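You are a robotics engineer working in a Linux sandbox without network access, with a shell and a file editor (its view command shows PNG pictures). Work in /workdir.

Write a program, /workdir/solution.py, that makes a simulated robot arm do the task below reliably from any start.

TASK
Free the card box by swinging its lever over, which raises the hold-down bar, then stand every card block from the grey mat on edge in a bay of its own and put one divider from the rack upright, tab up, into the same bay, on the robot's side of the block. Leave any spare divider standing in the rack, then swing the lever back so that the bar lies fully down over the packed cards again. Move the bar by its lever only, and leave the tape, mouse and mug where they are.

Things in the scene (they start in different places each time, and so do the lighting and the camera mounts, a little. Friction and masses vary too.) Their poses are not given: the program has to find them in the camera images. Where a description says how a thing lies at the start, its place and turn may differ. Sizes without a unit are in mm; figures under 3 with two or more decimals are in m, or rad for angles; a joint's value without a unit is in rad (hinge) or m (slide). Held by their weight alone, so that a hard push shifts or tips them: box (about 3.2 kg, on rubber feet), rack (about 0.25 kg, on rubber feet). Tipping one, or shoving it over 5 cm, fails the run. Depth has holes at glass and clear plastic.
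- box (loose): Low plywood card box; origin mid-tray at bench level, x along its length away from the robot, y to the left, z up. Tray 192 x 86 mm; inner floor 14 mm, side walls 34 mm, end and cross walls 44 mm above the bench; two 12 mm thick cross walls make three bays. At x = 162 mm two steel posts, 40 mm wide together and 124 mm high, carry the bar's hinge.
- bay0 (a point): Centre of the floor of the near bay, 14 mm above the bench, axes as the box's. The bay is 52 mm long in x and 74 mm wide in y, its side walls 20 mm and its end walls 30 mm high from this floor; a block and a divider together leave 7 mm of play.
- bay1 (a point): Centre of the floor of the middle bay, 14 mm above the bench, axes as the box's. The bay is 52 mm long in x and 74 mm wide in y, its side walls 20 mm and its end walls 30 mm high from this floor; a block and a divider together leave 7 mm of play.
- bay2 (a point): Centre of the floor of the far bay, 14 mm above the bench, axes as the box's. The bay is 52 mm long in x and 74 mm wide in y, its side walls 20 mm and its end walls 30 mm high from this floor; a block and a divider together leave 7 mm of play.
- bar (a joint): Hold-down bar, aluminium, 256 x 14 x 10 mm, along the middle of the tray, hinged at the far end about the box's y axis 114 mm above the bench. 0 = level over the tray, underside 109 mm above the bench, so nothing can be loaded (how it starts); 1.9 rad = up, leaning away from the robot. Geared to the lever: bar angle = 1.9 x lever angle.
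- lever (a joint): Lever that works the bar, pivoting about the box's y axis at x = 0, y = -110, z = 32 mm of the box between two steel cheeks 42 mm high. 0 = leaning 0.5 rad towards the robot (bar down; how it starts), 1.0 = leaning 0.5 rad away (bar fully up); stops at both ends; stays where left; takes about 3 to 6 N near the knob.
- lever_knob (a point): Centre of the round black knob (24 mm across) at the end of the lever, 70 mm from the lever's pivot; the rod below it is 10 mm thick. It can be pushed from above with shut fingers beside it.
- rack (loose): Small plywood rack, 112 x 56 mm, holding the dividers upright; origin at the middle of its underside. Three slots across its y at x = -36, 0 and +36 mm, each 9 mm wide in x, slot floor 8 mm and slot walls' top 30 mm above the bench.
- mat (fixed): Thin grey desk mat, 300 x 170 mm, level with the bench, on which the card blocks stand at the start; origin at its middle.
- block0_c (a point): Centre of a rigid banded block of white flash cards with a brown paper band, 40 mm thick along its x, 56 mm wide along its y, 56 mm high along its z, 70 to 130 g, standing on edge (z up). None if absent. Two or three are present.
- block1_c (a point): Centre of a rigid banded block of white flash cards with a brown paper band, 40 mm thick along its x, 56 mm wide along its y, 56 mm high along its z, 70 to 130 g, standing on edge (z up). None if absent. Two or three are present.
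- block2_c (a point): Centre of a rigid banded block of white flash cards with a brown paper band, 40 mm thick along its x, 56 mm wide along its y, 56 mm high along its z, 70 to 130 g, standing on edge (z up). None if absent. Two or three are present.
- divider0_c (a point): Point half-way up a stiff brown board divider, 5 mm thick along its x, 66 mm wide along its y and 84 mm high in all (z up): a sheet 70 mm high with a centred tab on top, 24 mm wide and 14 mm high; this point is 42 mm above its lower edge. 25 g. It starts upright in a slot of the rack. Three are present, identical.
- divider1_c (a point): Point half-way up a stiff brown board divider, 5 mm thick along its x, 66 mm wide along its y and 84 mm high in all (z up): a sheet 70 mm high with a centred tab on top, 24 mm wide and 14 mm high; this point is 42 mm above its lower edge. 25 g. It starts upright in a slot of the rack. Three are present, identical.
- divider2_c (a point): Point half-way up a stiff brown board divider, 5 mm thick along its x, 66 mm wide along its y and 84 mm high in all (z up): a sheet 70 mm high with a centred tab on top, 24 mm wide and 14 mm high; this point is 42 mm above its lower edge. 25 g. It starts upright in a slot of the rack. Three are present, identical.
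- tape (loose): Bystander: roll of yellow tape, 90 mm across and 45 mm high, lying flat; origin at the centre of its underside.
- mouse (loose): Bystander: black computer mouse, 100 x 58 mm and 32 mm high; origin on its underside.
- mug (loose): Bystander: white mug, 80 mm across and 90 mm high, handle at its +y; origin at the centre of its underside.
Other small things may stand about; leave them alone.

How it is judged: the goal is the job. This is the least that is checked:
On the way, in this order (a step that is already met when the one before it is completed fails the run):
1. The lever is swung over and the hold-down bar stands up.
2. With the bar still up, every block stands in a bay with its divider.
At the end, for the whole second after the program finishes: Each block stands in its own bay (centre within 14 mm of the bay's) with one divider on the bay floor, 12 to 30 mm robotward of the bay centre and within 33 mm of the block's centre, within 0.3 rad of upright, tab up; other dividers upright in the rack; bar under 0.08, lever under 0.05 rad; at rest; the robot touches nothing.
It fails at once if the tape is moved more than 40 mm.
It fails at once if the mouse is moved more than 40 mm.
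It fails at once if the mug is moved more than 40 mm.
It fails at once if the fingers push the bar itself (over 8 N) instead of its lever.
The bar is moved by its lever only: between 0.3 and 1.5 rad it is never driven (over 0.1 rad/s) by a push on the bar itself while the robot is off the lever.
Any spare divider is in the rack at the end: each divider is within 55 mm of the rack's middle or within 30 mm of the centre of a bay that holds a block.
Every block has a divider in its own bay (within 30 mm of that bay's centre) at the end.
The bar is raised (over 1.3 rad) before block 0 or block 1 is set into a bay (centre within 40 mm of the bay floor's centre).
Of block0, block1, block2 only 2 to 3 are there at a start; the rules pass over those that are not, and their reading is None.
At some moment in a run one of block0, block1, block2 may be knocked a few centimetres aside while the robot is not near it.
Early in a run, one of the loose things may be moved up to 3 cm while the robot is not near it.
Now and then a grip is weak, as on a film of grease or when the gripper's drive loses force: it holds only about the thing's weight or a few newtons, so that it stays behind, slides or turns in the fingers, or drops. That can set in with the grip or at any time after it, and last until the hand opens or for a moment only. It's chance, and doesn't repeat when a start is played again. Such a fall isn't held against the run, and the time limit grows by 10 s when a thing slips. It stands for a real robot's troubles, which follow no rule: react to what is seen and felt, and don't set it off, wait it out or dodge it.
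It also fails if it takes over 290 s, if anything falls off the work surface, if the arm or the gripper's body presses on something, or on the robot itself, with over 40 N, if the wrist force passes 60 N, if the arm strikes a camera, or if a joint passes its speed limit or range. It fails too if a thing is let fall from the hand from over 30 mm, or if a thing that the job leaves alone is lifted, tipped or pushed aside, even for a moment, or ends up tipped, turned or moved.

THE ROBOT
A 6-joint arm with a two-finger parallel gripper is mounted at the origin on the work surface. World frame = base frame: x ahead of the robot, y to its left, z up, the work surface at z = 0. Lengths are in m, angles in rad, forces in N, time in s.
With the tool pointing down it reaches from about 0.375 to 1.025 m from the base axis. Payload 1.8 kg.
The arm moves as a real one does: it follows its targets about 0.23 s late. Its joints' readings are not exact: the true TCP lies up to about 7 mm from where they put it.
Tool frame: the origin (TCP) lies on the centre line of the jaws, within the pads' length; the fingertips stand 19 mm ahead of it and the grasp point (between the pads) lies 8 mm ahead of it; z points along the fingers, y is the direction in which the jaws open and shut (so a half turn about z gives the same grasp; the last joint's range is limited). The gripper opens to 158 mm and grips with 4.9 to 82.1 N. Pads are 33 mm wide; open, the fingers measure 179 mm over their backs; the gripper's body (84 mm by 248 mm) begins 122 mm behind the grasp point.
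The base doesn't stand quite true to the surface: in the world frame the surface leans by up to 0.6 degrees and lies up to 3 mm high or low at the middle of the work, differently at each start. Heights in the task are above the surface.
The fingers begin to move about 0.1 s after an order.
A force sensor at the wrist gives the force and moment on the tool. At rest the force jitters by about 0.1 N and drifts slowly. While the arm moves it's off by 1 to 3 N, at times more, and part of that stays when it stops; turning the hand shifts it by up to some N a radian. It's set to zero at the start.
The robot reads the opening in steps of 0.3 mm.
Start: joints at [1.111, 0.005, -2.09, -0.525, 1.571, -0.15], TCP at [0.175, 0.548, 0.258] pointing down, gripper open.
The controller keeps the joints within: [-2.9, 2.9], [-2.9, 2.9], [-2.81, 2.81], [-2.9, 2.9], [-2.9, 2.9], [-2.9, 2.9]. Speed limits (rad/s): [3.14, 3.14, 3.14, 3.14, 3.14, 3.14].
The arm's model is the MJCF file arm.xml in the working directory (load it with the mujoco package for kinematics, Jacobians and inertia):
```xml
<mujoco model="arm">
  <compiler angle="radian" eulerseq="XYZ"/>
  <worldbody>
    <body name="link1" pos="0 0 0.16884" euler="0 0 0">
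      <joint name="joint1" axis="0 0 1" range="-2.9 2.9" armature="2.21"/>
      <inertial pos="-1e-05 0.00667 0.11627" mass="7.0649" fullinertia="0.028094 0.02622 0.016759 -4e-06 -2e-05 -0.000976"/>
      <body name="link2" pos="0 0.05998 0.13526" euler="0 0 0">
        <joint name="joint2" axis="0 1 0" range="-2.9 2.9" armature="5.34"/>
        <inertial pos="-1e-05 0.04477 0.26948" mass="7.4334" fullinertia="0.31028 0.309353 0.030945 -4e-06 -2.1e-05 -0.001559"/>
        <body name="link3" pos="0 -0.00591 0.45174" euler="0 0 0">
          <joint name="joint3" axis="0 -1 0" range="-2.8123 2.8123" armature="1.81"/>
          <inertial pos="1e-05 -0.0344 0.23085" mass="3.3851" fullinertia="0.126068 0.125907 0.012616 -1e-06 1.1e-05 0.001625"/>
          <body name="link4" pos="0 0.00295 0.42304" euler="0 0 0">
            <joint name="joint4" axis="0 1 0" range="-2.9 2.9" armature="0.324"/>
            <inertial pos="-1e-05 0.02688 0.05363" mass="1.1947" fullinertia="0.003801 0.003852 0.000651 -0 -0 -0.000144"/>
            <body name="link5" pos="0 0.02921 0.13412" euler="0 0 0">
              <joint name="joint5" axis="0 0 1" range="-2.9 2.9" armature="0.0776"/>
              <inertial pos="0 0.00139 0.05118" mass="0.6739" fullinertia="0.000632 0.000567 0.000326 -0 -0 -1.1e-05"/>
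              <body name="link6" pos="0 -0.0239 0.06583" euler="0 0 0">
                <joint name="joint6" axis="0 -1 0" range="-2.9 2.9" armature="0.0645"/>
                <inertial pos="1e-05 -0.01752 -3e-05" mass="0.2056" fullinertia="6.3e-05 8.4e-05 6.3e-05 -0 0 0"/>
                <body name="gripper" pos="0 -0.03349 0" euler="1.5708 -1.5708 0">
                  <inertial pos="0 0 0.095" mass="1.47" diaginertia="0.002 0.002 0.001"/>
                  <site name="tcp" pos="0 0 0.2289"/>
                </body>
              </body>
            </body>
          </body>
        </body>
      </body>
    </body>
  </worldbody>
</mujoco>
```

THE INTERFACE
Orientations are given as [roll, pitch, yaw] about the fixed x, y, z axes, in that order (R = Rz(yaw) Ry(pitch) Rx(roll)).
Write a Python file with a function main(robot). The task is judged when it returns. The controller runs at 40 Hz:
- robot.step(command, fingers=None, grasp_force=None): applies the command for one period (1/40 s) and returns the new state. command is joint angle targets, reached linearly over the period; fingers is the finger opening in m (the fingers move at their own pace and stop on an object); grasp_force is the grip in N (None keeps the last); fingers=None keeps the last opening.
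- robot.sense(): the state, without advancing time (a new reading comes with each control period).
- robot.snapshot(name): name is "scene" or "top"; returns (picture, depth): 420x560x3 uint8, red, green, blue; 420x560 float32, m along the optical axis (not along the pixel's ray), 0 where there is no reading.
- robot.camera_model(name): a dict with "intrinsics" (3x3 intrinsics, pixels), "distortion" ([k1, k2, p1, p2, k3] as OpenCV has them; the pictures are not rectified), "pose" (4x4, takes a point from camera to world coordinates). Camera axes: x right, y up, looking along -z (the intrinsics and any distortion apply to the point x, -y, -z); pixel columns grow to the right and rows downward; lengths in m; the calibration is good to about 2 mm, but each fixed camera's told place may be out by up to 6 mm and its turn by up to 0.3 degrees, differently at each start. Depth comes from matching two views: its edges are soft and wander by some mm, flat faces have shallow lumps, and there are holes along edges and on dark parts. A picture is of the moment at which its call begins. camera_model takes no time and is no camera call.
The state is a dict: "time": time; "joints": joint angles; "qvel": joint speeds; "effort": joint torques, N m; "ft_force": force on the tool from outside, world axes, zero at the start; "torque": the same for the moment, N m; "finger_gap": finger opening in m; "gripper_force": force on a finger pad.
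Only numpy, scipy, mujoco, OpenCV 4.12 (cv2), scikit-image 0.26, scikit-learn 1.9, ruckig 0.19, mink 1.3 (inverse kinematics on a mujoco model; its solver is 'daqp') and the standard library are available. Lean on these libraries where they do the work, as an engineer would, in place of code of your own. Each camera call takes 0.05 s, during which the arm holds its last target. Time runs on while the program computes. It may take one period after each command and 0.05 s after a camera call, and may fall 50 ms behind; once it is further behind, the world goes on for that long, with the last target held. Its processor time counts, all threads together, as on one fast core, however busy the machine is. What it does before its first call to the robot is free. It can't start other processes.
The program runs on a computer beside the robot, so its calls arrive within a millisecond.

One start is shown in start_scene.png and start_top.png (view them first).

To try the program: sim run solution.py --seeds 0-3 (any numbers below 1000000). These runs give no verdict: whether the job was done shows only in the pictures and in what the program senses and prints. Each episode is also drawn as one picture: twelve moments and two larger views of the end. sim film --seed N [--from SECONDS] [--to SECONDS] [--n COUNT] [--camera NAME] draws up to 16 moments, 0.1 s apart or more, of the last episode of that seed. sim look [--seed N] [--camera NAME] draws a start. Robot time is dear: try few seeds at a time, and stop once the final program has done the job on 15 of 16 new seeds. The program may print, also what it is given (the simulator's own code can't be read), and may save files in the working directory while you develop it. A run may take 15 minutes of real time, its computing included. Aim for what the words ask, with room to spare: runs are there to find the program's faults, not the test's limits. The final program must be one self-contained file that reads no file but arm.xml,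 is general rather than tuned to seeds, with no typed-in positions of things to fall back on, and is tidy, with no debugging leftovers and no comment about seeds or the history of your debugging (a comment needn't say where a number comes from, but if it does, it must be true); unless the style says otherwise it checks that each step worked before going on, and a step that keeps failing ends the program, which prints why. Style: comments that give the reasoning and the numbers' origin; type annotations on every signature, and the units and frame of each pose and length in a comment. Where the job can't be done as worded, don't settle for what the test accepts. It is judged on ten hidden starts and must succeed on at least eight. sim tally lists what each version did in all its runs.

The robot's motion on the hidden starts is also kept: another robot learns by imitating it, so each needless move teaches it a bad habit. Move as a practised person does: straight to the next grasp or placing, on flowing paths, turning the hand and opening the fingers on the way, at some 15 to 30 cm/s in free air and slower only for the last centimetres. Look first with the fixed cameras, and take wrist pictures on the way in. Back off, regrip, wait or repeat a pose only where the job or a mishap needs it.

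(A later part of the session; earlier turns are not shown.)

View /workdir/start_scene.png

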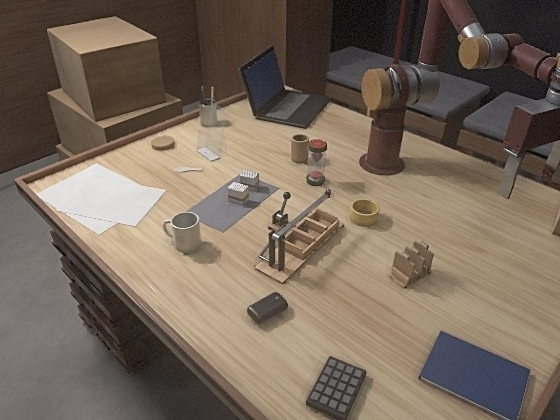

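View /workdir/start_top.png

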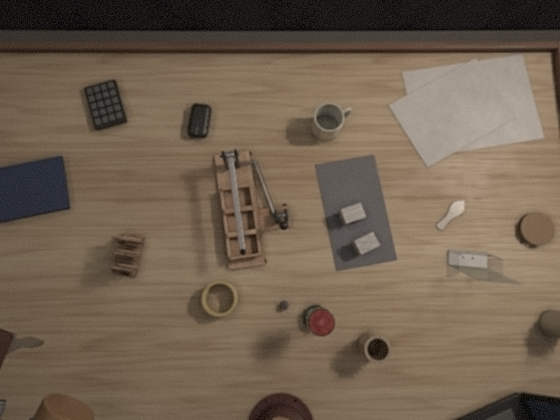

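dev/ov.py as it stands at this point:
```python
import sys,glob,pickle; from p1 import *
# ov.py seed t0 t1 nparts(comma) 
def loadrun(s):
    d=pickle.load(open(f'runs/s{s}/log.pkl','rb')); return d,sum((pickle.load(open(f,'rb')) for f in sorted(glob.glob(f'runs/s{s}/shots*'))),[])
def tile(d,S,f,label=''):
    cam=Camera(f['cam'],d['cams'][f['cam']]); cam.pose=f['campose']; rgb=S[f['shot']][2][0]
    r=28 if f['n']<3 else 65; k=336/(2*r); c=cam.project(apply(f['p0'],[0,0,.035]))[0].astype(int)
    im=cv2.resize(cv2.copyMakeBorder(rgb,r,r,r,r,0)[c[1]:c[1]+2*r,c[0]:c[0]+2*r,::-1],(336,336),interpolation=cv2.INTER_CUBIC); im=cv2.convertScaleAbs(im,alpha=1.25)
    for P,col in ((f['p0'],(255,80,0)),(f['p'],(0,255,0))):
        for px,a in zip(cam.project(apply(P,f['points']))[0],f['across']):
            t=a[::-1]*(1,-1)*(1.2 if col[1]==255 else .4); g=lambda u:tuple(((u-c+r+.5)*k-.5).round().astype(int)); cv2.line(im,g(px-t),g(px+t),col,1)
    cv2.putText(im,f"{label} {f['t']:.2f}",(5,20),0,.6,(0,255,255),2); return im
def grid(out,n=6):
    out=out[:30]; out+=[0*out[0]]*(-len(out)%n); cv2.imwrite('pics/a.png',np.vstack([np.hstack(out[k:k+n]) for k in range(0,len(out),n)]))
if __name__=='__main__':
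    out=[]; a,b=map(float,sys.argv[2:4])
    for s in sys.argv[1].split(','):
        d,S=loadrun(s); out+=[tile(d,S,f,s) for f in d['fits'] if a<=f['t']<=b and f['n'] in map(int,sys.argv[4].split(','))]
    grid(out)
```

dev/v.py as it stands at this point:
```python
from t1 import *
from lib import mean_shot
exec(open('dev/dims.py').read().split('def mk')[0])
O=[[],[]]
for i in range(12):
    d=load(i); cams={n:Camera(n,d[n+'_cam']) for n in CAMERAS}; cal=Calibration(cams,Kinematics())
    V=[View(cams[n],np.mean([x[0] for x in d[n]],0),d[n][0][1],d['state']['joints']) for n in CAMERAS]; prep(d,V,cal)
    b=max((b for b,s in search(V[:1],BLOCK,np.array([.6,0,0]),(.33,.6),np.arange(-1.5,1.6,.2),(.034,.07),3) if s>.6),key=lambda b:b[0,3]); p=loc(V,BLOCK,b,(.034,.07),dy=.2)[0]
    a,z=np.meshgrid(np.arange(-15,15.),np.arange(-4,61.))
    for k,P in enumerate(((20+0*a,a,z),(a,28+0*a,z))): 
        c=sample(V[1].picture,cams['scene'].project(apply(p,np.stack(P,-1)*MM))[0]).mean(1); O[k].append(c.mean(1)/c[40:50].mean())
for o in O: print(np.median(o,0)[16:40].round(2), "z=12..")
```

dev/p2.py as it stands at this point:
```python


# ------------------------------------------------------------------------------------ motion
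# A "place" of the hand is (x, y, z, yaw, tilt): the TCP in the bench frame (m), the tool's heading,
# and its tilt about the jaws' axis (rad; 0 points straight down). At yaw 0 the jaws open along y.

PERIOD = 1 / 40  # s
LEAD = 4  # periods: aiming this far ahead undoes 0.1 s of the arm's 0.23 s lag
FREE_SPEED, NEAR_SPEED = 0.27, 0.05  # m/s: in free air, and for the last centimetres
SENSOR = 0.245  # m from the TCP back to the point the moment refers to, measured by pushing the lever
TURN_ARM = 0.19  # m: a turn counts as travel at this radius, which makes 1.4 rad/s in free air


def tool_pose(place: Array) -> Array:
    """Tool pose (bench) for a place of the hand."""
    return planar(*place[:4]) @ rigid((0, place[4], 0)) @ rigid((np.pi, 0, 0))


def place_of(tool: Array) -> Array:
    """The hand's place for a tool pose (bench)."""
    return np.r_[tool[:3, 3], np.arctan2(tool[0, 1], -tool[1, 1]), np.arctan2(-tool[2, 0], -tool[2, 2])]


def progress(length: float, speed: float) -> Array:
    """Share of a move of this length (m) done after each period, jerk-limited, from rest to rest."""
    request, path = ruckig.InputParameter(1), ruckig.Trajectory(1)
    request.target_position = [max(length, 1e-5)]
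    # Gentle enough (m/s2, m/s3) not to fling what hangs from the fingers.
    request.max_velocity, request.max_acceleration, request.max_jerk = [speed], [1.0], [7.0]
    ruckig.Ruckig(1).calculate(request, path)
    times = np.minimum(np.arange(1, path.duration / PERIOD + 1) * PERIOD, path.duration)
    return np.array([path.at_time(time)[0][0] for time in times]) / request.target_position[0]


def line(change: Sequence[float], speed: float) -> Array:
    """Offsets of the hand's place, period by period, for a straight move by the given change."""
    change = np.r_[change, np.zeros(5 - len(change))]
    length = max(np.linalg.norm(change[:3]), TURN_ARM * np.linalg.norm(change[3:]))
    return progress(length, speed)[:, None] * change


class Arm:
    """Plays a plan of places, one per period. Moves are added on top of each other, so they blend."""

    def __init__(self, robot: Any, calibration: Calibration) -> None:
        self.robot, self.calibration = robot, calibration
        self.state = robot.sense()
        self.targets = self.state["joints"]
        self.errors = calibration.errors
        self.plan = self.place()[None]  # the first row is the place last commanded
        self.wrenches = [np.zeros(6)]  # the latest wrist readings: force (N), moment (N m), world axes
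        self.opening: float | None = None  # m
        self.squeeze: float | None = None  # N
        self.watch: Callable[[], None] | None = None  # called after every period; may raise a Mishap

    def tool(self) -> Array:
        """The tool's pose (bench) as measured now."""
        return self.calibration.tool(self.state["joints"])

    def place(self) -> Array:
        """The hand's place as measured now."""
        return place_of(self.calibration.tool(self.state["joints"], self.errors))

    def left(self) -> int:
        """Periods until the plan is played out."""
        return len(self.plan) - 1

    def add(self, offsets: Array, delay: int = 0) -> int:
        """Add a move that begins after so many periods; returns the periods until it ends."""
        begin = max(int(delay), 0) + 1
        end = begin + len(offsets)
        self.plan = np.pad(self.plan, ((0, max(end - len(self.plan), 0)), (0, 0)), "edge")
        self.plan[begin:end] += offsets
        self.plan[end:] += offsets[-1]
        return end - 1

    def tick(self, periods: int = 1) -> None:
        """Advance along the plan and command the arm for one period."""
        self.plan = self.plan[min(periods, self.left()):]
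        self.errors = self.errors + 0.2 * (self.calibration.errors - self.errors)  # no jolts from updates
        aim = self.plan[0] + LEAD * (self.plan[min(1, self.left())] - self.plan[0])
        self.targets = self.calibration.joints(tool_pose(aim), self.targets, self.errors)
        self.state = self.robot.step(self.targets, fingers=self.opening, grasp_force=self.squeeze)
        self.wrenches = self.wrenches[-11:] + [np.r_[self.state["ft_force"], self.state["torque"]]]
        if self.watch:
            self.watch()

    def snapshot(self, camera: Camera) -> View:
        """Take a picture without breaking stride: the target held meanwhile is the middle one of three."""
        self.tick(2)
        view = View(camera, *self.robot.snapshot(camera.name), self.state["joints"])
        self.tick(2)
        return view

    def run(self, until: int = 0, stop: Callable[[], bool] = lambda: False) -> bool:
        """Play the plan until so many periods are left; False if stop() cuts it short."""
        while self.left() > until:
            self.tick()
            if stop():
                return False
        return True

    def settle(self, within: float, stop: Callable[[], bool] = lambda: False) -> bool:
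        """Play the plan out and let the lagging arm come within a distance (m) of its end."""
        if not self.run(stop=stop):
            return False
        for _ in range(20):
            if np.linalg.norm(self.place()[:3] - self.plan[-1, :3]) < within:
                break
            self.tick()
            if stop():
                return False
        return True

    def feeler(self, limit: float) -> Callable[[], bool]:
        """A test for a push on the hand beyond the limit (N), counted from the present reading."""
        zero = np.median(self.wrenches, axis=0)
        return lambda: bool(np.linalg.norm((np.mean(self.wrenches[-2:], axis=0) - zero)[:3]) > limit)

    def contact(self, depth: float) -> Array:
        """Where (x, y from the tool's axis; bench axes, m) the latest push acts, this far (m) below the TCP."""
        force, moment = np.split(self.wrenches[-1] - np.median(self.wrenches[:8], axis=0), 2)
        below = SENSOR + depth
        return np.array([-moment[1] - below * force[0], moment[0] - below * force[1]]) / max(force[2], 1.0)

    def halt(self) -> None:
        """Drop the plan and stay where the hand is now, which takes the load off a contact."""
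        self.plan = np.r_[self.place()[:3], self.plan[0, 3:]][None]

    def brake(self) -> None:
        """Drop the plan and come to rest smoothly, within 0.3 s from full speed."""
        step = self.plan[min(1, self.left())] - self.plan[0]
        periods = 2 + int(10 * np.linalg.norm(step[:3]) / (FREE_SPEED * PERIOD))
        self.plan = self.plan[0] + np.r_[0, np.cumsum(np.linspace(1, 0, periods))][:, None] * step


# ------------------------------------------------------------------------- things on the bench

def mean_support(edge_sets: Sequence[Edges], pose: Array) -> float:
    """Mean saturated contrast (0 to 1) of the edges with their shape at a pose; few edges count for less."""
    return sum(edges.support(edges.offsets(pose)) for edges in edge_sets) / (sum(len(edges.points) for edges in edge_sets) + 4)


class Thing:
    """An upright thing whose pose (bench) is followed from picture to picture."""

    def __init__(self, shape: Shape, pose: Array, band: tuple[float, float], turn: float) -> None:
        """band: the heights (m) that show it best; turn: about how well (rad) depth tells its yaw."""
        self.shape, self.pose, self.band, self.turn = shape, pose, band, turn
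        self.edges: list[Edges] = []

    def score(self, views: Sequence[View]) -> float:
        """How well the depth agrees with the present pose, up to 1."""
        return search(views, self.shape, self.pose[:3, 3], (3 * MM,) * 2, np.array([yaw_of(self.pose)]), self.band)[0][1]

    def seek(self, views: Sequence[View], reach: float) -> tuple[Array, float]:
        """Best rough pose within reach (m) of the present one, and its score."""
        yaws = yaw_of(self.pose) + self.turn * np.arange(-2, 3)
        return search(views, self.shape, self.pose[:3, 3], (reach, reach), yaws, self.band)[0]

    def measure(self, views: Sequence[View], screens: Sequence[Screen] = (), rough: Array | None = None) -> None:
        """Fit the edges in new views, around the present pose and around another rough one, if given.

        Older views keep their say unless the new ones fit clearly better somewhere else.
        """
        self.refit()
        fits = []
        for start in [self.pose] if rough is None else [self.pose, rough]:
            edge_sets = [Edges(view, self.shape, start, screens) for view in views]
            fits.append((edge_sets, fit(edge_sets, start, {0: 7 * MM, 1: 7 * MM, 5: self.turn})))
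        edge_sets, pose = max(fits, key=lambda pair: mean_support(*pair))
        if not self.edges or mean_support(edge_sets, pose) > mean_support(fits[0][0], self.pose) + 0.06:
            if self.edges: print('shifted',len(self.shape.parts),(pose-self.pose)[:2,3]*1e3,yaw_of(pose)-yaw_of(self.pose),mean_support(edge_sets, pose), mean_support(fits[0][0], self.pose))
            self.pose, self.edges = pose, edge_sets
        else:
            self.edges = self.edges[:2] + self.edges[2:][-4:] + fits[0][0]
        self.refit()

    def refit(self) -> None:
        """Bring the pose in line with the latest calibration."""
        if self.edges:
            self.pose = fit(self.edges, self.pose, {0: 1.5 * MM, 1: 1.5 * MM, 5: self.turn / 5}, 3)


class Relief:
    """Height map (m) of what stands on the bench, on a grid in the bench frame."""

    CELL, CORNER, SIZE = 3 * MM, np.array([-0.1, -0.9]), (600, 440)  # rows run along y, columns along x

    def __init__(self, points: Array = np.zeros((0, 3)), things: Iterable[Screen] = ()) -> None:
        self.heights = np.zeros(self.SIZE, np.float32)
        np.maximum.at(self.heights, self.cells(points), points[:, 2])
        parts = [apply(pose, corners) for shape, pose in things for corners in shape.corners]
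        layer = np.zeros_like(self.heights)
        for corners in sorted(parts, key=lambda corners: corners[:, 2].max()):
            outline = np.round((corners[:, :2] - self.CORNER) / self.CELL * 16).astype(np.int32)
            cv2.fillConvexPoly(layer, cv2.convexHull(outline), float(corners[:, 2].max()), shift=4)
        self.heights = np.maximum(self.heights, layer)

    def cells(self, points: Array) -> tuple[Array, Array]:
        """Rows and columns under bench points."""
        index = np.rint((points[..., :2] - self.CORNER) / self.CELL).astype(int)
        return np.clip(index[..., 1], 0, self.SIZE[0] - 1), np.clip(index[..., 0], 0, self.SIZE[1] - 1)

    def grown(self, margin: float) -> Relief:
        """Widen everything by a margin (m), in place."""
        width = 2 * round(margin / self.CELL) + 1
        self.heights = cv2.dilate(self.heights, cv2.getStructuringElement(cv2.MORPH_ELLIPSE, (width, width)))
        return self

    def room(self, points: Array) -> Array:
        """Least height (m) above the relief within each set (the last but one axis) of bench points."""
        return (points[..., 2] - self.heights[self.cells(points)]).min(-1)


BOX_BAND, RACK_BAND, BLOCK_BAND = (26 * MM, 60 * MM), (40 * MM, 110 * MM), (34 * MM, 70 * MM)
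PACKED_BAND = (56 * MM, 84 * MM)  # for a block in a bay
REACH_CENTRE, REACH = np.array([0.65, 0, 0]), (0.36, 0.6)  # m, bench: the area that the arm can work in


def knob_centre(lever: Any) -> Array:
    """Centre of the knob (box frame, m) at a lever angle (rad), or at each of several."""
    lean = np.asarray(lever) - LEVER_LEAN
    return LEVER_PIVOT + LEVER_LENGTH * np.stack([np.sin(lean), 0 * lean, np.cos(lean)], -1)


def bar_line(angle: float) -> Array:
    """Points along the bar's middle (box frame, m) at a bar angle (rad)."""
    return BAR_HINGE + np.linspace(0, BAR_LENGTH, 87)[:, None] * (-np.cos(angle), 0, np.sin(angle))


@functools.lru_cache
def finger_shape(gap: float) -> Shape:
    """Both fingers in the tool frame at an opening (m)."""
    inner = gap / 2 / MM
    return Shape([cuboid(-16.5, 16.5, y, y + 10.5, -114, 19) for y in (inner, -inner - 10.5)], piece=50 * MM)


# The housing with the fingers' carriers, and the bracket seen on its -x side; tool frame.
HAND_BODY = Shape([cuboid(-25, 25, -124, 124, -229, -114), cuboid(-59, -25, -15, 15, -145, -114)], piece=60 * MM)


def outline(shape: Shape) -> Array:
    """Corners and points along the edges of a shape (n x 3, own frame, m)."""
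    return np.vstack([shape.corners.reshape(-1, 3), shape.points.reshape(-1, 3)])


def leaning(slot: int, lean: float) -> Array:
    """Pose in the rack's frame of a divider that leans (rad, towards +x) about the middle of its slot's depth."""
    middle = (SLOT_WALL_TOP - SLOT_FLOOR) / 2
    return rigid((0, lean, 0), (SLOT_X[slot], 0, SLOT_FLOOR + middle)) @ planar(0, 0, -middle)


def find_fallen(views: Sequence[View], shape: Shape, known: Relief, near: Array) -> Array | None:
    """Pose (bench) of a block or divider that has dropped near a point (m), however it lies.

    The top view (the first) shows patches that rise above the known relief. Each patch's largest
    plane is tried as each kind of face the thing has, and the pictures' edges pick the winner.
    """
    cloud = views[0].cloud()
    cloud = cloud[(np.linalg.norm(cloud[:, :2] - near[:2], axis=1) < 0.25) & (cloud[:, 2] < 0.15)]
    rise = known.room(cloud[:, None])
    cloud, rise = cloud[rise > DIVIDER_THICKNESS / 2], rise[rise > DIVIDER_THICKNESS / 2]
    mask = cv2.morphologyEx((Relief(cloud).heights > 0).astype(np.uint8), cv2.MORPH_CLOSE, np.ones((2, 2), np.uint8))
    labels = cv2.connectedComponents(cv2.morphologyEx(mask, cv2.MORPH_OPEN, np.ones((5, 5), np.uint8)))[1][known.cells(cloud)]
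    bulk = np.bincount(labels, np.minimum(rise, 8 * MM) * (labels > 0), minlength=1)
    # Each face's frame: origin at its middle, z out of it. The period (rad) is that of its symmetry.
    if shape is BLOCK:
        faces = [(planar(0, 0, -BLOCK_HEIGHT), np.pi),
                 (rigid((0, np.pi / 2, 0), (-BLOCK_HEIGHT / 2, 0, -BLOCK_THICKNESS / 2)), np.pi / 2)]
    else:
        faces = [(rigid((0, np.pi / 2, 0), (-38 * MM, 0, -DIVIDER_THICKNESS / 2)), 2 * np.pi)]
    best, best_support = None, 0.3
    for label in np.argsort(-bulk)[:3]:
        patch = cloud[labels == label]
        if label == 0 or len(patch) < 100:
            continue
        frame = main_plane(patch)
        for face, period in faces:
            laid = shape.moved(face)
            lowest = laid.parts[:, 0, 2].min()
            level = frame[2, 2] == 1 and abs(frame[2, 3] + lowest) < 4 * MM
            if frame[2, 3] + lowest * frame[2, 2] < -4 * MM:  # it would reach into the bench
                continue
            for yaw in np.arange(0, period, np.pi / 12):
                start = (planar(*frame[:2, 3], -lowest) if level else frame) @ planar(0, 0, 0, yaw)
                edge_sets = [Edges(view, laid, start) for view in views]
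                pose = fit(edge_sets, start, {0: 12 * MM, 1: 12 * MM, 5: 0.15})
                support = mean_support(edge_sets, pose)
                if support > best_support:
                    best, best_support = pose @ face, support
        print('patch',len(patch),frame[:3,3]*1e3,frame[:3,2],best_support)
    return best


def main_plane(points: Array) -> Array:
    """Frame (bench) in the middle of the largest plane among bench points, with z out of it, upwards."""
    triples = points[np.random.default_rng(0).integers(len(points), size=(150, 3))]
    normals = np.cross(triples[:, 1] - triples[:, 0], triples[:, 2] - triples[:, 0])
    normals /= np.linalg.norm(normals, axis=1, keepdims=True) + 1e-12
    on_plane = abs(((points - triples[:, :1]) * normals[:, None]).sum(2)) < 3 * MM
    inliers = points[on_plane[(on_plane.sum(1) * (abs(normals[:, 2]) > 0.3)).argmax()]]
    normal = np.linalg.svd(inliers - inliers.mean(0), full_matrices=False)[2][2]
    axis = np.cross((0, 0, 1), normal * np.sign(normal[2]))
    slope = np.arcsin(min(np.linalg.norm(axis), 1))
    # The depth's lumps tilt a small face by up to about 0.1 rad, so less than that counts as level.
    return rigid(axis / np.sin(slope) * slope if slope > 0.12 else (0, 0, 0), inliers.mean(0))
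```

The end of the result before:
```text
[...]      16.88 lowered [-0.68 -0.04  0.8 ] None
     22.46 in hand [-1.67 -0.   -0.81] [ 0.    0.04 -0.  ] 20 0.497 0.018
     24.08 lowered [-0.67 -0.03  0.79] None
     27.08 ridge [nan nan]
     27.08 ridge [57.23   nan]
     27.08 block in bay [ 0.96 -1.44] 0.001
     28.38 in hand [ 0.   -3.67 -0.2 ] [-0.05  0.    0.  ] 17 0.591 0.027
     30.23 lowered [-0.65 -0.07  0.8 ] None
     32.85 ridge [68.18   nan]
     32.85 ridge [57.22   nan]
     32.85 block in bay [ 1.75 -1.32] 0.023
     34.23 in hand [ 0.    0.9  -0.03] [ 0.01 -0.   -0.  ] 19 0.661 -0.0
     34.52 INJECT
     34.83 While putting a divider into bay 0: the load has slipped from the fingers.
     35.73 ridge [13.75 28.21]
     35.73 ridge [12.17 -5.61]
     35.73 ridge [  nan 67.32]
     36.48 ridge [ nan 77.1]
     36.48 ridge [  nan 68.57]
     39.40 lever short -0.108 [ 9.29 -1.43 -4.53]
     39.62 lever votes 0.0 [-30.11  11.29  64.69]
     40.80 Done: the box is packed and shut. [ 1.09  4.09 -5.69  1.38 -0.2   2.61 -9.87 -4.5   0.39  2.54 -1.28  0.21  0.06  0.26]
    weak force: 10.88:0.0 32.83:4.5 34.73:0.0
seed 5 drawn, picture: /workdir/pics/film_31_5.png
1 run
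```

```bash
cd /workdir; cat > dev/end.py <<'E'
import sys; from ov import *
# last pictures of the box for each seed
out=[]
for s in sys.argv[1].split(','):
    d,S=loadrun(s); f=[f for f in d['fits'] if f['n'] in(10,11)][-1]
    ts=[float(x) for x in sys.argv[2:]] or [999]
    for t in ts:
      for n in ('scene','top'):
        x=min((x for x in S if x[0]==n),key=lambda x:abs(x[1]['time']-t)); c=Camera(n,d['cams'][n]).project(apply(f['p'],[0,0,.05]))[0].astype(int); r=55 if len(sys.argv)<3 else 95
        im=cv2.resize(cv2.copyMakeBorder(x[2][0],r,r,r,r,0)[c[1]:c[1]+2*r,c[0]:c[0]+2*r,::-1],(480,480),interpolation=cv2.INTER_CUBIC); im=cv2.convertScaleAbs(im,alpha=1.2); cv2.putText(im,f"{s} {x[1]['time']:.2f}",(5,20),0,.6,(0,255,255),2); out.append(im)
grid(out,4)
E
python dev/end.py 5 35.7 39.6
```

View /workdir/pics/a.png

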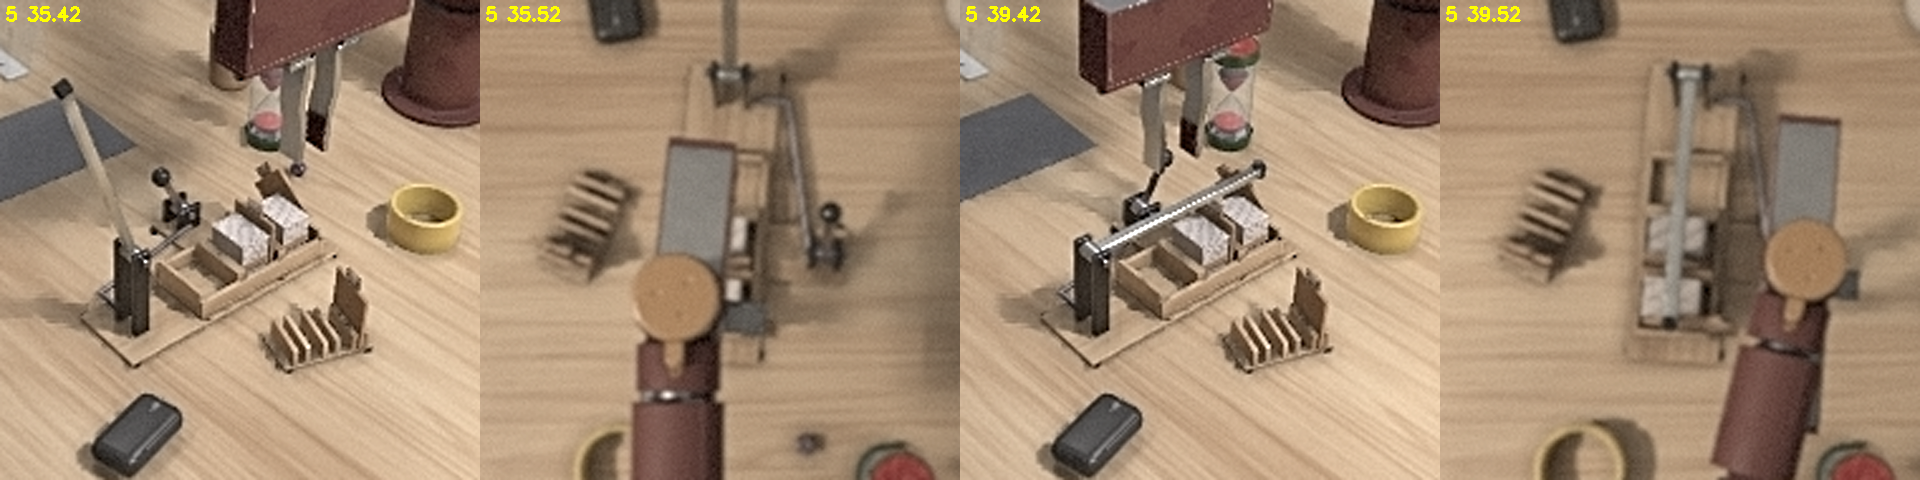

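```bash
cd /workdir; python - <<'E'
s=open('dev/p2.py').read()
s=s.replace('''def main_plane(''','''def find_upright(views: Sequence[View], seat: Array, leans: Sequence[float], screens: Sequence[Screen]) -> Array | None:
    """Pose, in the frame of a seat (bench), of a divider that is in the seat's plane, however askew.

    Points spread over the sheet vote for a pose where the depth shows a surface at them, and
    against it where a camera sees through them. The pictures' edges then refine the winner.
    """
    sheet = np.array([(0, y, z) for y in range(-28, 29, 8) for z in (35, 47, 58, 66)] + [(0, y, 79) for y in (-7, 0, 7)]) * MM
    middle = planar(0, 0, 40 * MM)
    turned = np.array([apply(rigid((0, lean, 0)) @ middle @ rigid((roll, 0, 0)), sheet - middle[:3, 3])
                       for lean, roll in itertools.product(leans, ROLLS)])
    shifts = np.array([(0, y, z) for y in range(-40, 41, 4) for z in range(0, 37, 4)]) * MM
    points = apply(seat, turned[:, None] + shifts[:, None]).reshape(-1, len(sheet), 3)
    behind = np.hstack([np.nan_to_num(view.behind(points), nan=-1) for view in views])
    surface = np.maximum(1 - (behind / (18 * MM)) ** 2, 0) * np.tile(points[..., 2] > seat[2, 3] + (62 * MM if len(leans) == 1 else 30 * MM), len(views))
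    votes = surface.sum(1) - (behind > 30 * MM).sum(1) * 0.7
    lean, roll, shift = np.unravel_index(votes.argmax(), (len(leans), len(ROLLS), len(shifts)))
    print('upright votes',votes.max(),leans[lean],ROLLS[roll],shifts[shift]*1e3)
    if votes.max() < 5:
        return None
    upright = rigid((0, leans[lean], 0))
    best = []
    for start in (rigid(shift=shifts[shift]) @ upright @ middle @ rigid((ROLLS[roll], 0, 0)), upright @ middle):
        edge_sets = [Edges(view, CENTRED_DIVIDER, seat @ start, screens) for view in views]
        pose = fit(edge_sets, seat @ start, {1: 8 * MM, 2: 8 * MM, 3: 0.2})
        best.append((mean_support(edge_sets, pose), np.linalg.inv(seat) @ pose @ np.linalg.inv(middle)))
        print('   ',best[-1][0],best[-1][1][:3,3]*1e3,best[-1][1][2,1])
    return max(best, key=lambda pair: pair[0])[1]


ROLLS = np.linspace(-1, 1, 11)
CENTRED_DIVIDER = DIVIDER.moved(planar(0, 0, -40 * MM))


def main_plane(''')
open('dev/p2.py','w').write(s)
E
cat dev/p1.py dev/p2.py dev/p3.py > dev/sol.py; cat > dev/v.py <<'E'
from ov import loadrun
import sol; from sol import *
np.set_printoptions(precision=2,suppress=True)
def views_at(d,S,t):
    V=[]
    for n in CAMERAS:
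        x=min((x for x in S if x[0]==n),key=lambda x:abs(x[1]['time']-t)); f=min((f for f in d['fits'] if f['cam']==n),key=lambda f:abs(f['t']-t))
        c=Camera(n,d['cams'][n]); c.pose=f['campose']; c.depth_scale=f['scale']; V.append(View(c,*x[2],x[1]['joints']))
    return V
if __name__=='__main__':
  for s,ts,nb in (('5',(27.0,32.8,35.45),2),('2',(35.2,37.1,47.1),3),('4',(30,36.1,42.2,47),3)):
    d,S=loadrun(s); box=[f for f in d['fits'] if f['n']==10][-1]['p']; rack=[f for f in d['fits'] if f['n']==13][-1]['p']
    for t in ts:
        V=views_at(d,S,t); print('==',s,t)
        for bay in range(nb): print('bay',bay,end=' '); find_upright(V,box@planar(BAY_X[bay]-.0205,0,BAY_FLOOR),[0],[(BOX_OPEN,box)]+[(BLOCK,box@planar(BAY_X[b]+.0045,0,BAY_FLOOR)) for b in range(nb)])
        if (s,t) in(('5',35.45),('2',37.1),('4',47)):
          for k in range(3): print('slot',k,end=' '); find_upright(V,rack@leaning(k,0),[-.15,0,.15],[(RACK_BODY,rack)])
E
python dev/v.py
```

```text
== 5 27.0
bay 0 upright votes 0.0 0 -1.0 [  0. -12.   0.]
bay 1 upright votes -12.6 0 -1.0 [  0. -28.   0.]
== 5 32.8
bay 0 upright votes -7.0 0 -1.0 [ 0. -8.  0.]
bay 1 upright votes 9.890629643853227 0 -0.19999999999999996 [0. 0. 4.]
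    0.4171447 [ 0.   -3.46  4.66] 0.031786385642397864
    0.39205843 [-0.   -1.13  3.38] 0.14109395645822204
== 5 35.45
bay 0 upright votes 11.854943023703695 0 0.0 [  0. -28.   8.]
    0.4934185 [  0.   -23.99   0.  ] 0.05857859403086672
    0.38303275541825726 [-0.   -3.47  6.52] -0.03868474997284684
bay 1 upright votes 11.186698932422033 0 0.20000000000000018 [0. 8. 4.]
    0.53686357 [-0.   11.99  0.92] 0.11418171585147441
    0.5255572 [-0.    5.21 -1.19] 0.03673531060190793
slot 0 upright votes 46.03588398048169 0 0.0 [ 0. -4.  0.]
    0.5657212 [ 0.   -6.77  2.11] -0.10179113134420029
    0.5506554 [ 0.   -5.83  1.98] -0.0889979321740345
slot 1 upright votes -33.599999999999994 0.15 -1.0 [  0. -16.   0.]
slot 2 upright votes -32.9 0 -1.0 [  0. -24.   0.]
== 2 35.2
bay 0 upright votes -25.9 0 1.0 [0. 0. 0.]
bay 1 upright votes -23.099999999999998 0 1.0 [ 0. 16.  0.]
bay 2 upright votes 17.969246661606796 0 0.20000000000000018 [0. 8. 4.]
    0.55018014 [ 0.    6.33 -2.7 ] -0.022484130603540514
    0.5769344 [-0.    4.79 -3.65] 0.027061599320249766
== 2 37.1
bay 0 upright votes -26.599999999999998 0 -1.0 [  0. -12.   0.]
bay 1 upright votes -24.5 0 1.0 [ 0. 28.  0.]
bay 2 upright votes 17.725772704776276 0 0.0 [0. 4. 8.]
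    0.55293655 [ 0.   -0.29  0.63] -0.12341727840789472
    0.5695866 [-0.    4.48 -3.58] 0.02196783578751667
slot 0 upright votes 23.171727360089957 0 -1.0 [ 0. -8.  0.]
    0.42897058 [  0.   -34.1   14.46] -0.8070588220577074
    0.50427 [-0.    6.92 -5.94] 0.21630092053680447
slot 1 upright votes 31.886017384115302 0 -0.8 [ 0. -4.  0.]
    0.41021603 [ -0.   -37.94  10.23] -0.7508759141644014
    0.49437055 [ -0.     8.66 -12.56] 0.22535208385093752
slot 2 upright votes -16.898599257225943 -0.15 -1.0 [  0. -36.   0.]
== 2 47.1
bay 0 upright votes -28.0 0 -1.0 [  0. -12.   0.]
bay 1 upright votes 16.160806134712512 0 0.0 [0. 4. 8.]
    0.5297429 [0.   7.82 0.59] 0.08427021262708706
    0.5765603 [ 0.   -0.12 -2.1 ] -0.06244124525187165
bay 2 upright votes 17.08854668424211 0 1.0 [ 0. 16.  8.]
    0.46324712 [ 0.   48.4  29.99] 0.8963500910003853
    0.5695639 [ 0.    4.07 -3.19] 0.016139551215618365
== 4 30
bay 0 upright votes -20.299999999999997 0 1.0 [0. 8. 0.]
bay 1 upright votes -14.7 0 -1.0 [  0. -16.   0.]
bay 2 upright votes -10.5 0 -1.0 [  0. -16.   0.]
== 4 36.1
bay 0 upright votes -17.5 0 -1.0 [0. 4. 0.]
bay 1 upright votes -17.5 0 -1.0 [ 0. -8.  0.]
bay 2 upright votes 21.040645806823477 0 0.0 [ 0. -4.  8.]
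    0.45524597 [ 0.   -4.22  8.29] 0.07406540056521352
    0.46225014 [ 0.   -5.37 -0.4 ] 0.009433261384219543
== 4 42.2
bay 0 upright votes -18.2 0 -1.0 [ 0. -4.  0.]
bay 1 upright votes 19.691399059905645 0 0.20000000000000018 [0. 4. 4.]
    0.4178637 [0.   9.85 5.73] 0.1460949461424199
    0.49073857 [-0.   -3.07  0.85] -0.05482484256599652
bay 2 upright votes 20.699018848886958 0 0.0 [0. 0. 8.]
    0.45653236 [ 0.   -6.97  7.53] -0.024272114948784416
    0.44904736 [-0.   -5.73  7.96] 0.028720573858811098
== 4 47
bay 0 upright votes 8.517918210697554 0 -0.19999999999999996 [ 0. -8.  4.]
    0.5540971 [ 0.   -9.03 -1.96] -0.06205973832310327
    0.5077159 [ 0.   -4.81  0.26] -0.009118787784396263
bay 1 upright votes 14.82768233729333 0 0.0 [ 0. -4.  8.]
    0.47415936 [  0.   -11.84   1.78] -0.08357561291177405
    0.49596065 [ 0.   -4.67  1.75] -0.06301358428423323
bay 2 upright votes 13.261658099659263 0 0.20000000000000018 [0. 0. 4.]
    0.4075454 [-0.   -6.51  6.36] 0.04905879386260296
    0.45528123 [0.   1.73 4.62] 0.18508377171716525
slot 0 upright votes -34.22368797028895 0.15 -1.0 [  0. -12.   0.]
slot 1 upright votes -30.578912045179496 0.15 -1.0 [ 0. -8.  0.]
slot 2 upright votes -27.510736159767376 0 1.0 [ 0. 40.  0.]
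```

```bash
cd /workdir; python - <<'E'
s=open('dev/p2.py').read()
a=s.index("def find_upright("); b=s.index("def main_plane(")
s=s[:a]+'''def divider_votes(views: Sequence[View], seat: Array, in_rack: bool) -> tuple[float, float, float]:
    """Evidence for a divider in the plane of a seat (bench pose), in a slot or beside a block.

    Points spread over the sheet vote for a pose where the depth shows a surface at them, and
    against it where a camera sees through them. Returns the votes for standing properly, the most
    votes for any pose, and that pose's offset (m) along the seat's y.
    """
    sheet = np.array([(0, y, z) for y in range(-28, 29, 8) for z in (35, 47, 58, 66)] + [(0, y, 79) for y in (-7, 0, 7)]) * MM
    middle = planar(0, 0, 40 * MM)
    leans = (-0.15, 0, 0.15) if in_rack else (-0.08, 0)
    turned = np.array([[apply(rigid((0, lean, 0)) @ middle @ rigid((roll, 0, 0)), sheet - middle[:3, 3]) for lean in leans]
                       for roll in (0, -0.3, 0.3, -0.6, 0.6)])
    shifts = np.array([(0, y, z) for z in (3, 11, 19) for y in range(-36, 37, 6)]) * MM
    local = turned[:, :, None] + shifts[:, None]
    exposed = local[..., 2] > (30 * MM if in_rack else BLOCK_HEIGHT + 6 * MM)  # lower down, any surface would do
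    votes = np.zeros(local.shape[:3])
    for view in views:
        behind = np.nan_to_num(view.behind(apply(seat, local).reshape(-1, len(sheet), 3)), nan=-1).reshape(exposed.shape)
        votes += (np.maximum(1 - (behind / (18 * MM)) ** 2, 0) * exposed - 0.7 * (behind > 30 * MM)).sum(3)
    proper = votes[0][:, (abs(shifts[:, 1]) < 7 * MM) & (shifts[:, 2] < 4 * MM)].max()
    print('votes',proper,votes.max(),shifts[votes.max((0, 1)).argmax(), 1])
    return float(proper), float(votes.max()), float(shifts[votes.max((0, 1)).argmax(), 1])


'''+s[b:]
open('dev/p2.py','w').write(s)
s=open('dev/v.py').read()
import re
s=re.sub(r"find_upright\(V,box.*","divider_votes(V,box@planar(BAY_X[bay]-.0205,0,BAY_FLOOR),False)",s); s=re.sub(r"find_upright\(V,rack.*","divider_votes(V,rack@leaning(k,0),True)",s).replace("35.45),2","35.45,36.2),2")
open('dev/v.py','w').write(s)
E
cat dev/p1.py dev/p2.py dev/p3.py > dev/sol.py; python dev/v.py | awk '{ if($1=="==") printf "\n%s %s: ",$2,$3; else printf "%s%s(%.0f %.0f %.0f) ",$1,$2,$4,$5,$6*1000}'
```

```text

5 27.0: bay0(0 0 -6) bay1(-20 -17 0) 
5 32.8: bay0(-9 -6 18) bay1(6 9 6) 
5 35.45: bay0(1 12 -30) bay1(6 9 0) slot0(43 43 -6) slot1(-45 -41 -18) slot2(-42 -40 -12) 
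5 36.2: bay0(2 8 -24) bay1(5 9 6) 
2 35.2: bay0(-35 -33 -6) bay1(-24 -20 30) bay2(11 15 6) 
2 37.1: bay0(-38 -34 -12) bay1(-28 -24 30) bay2(10 15 0) slot0(20 21 0) slot1(28 29 -6) slot2(-26 -19 -36) 
2 47.1: bay0(-37 -36 -18) bay1(11 14 0) bay2(12 15 0) 
4 30: bay0(-31 -27 -12) bay1(-22 -20 6) bay2(-21 -17 -6) 
4 36.1: bay0(-27 -22 12) bay1(-27 -24 6) bay2(14 20 0) 
4 42.2: bay0(-29 -27 6) bay1(12 17 0) bay2(15 18 0) 
4 47: bay0(6 6 0) bay1(9 14 -6) bay2(8 12 0) slot0(-44 -40 18) slot1(-42 -37 6) slot2(-42 -36 24)
```

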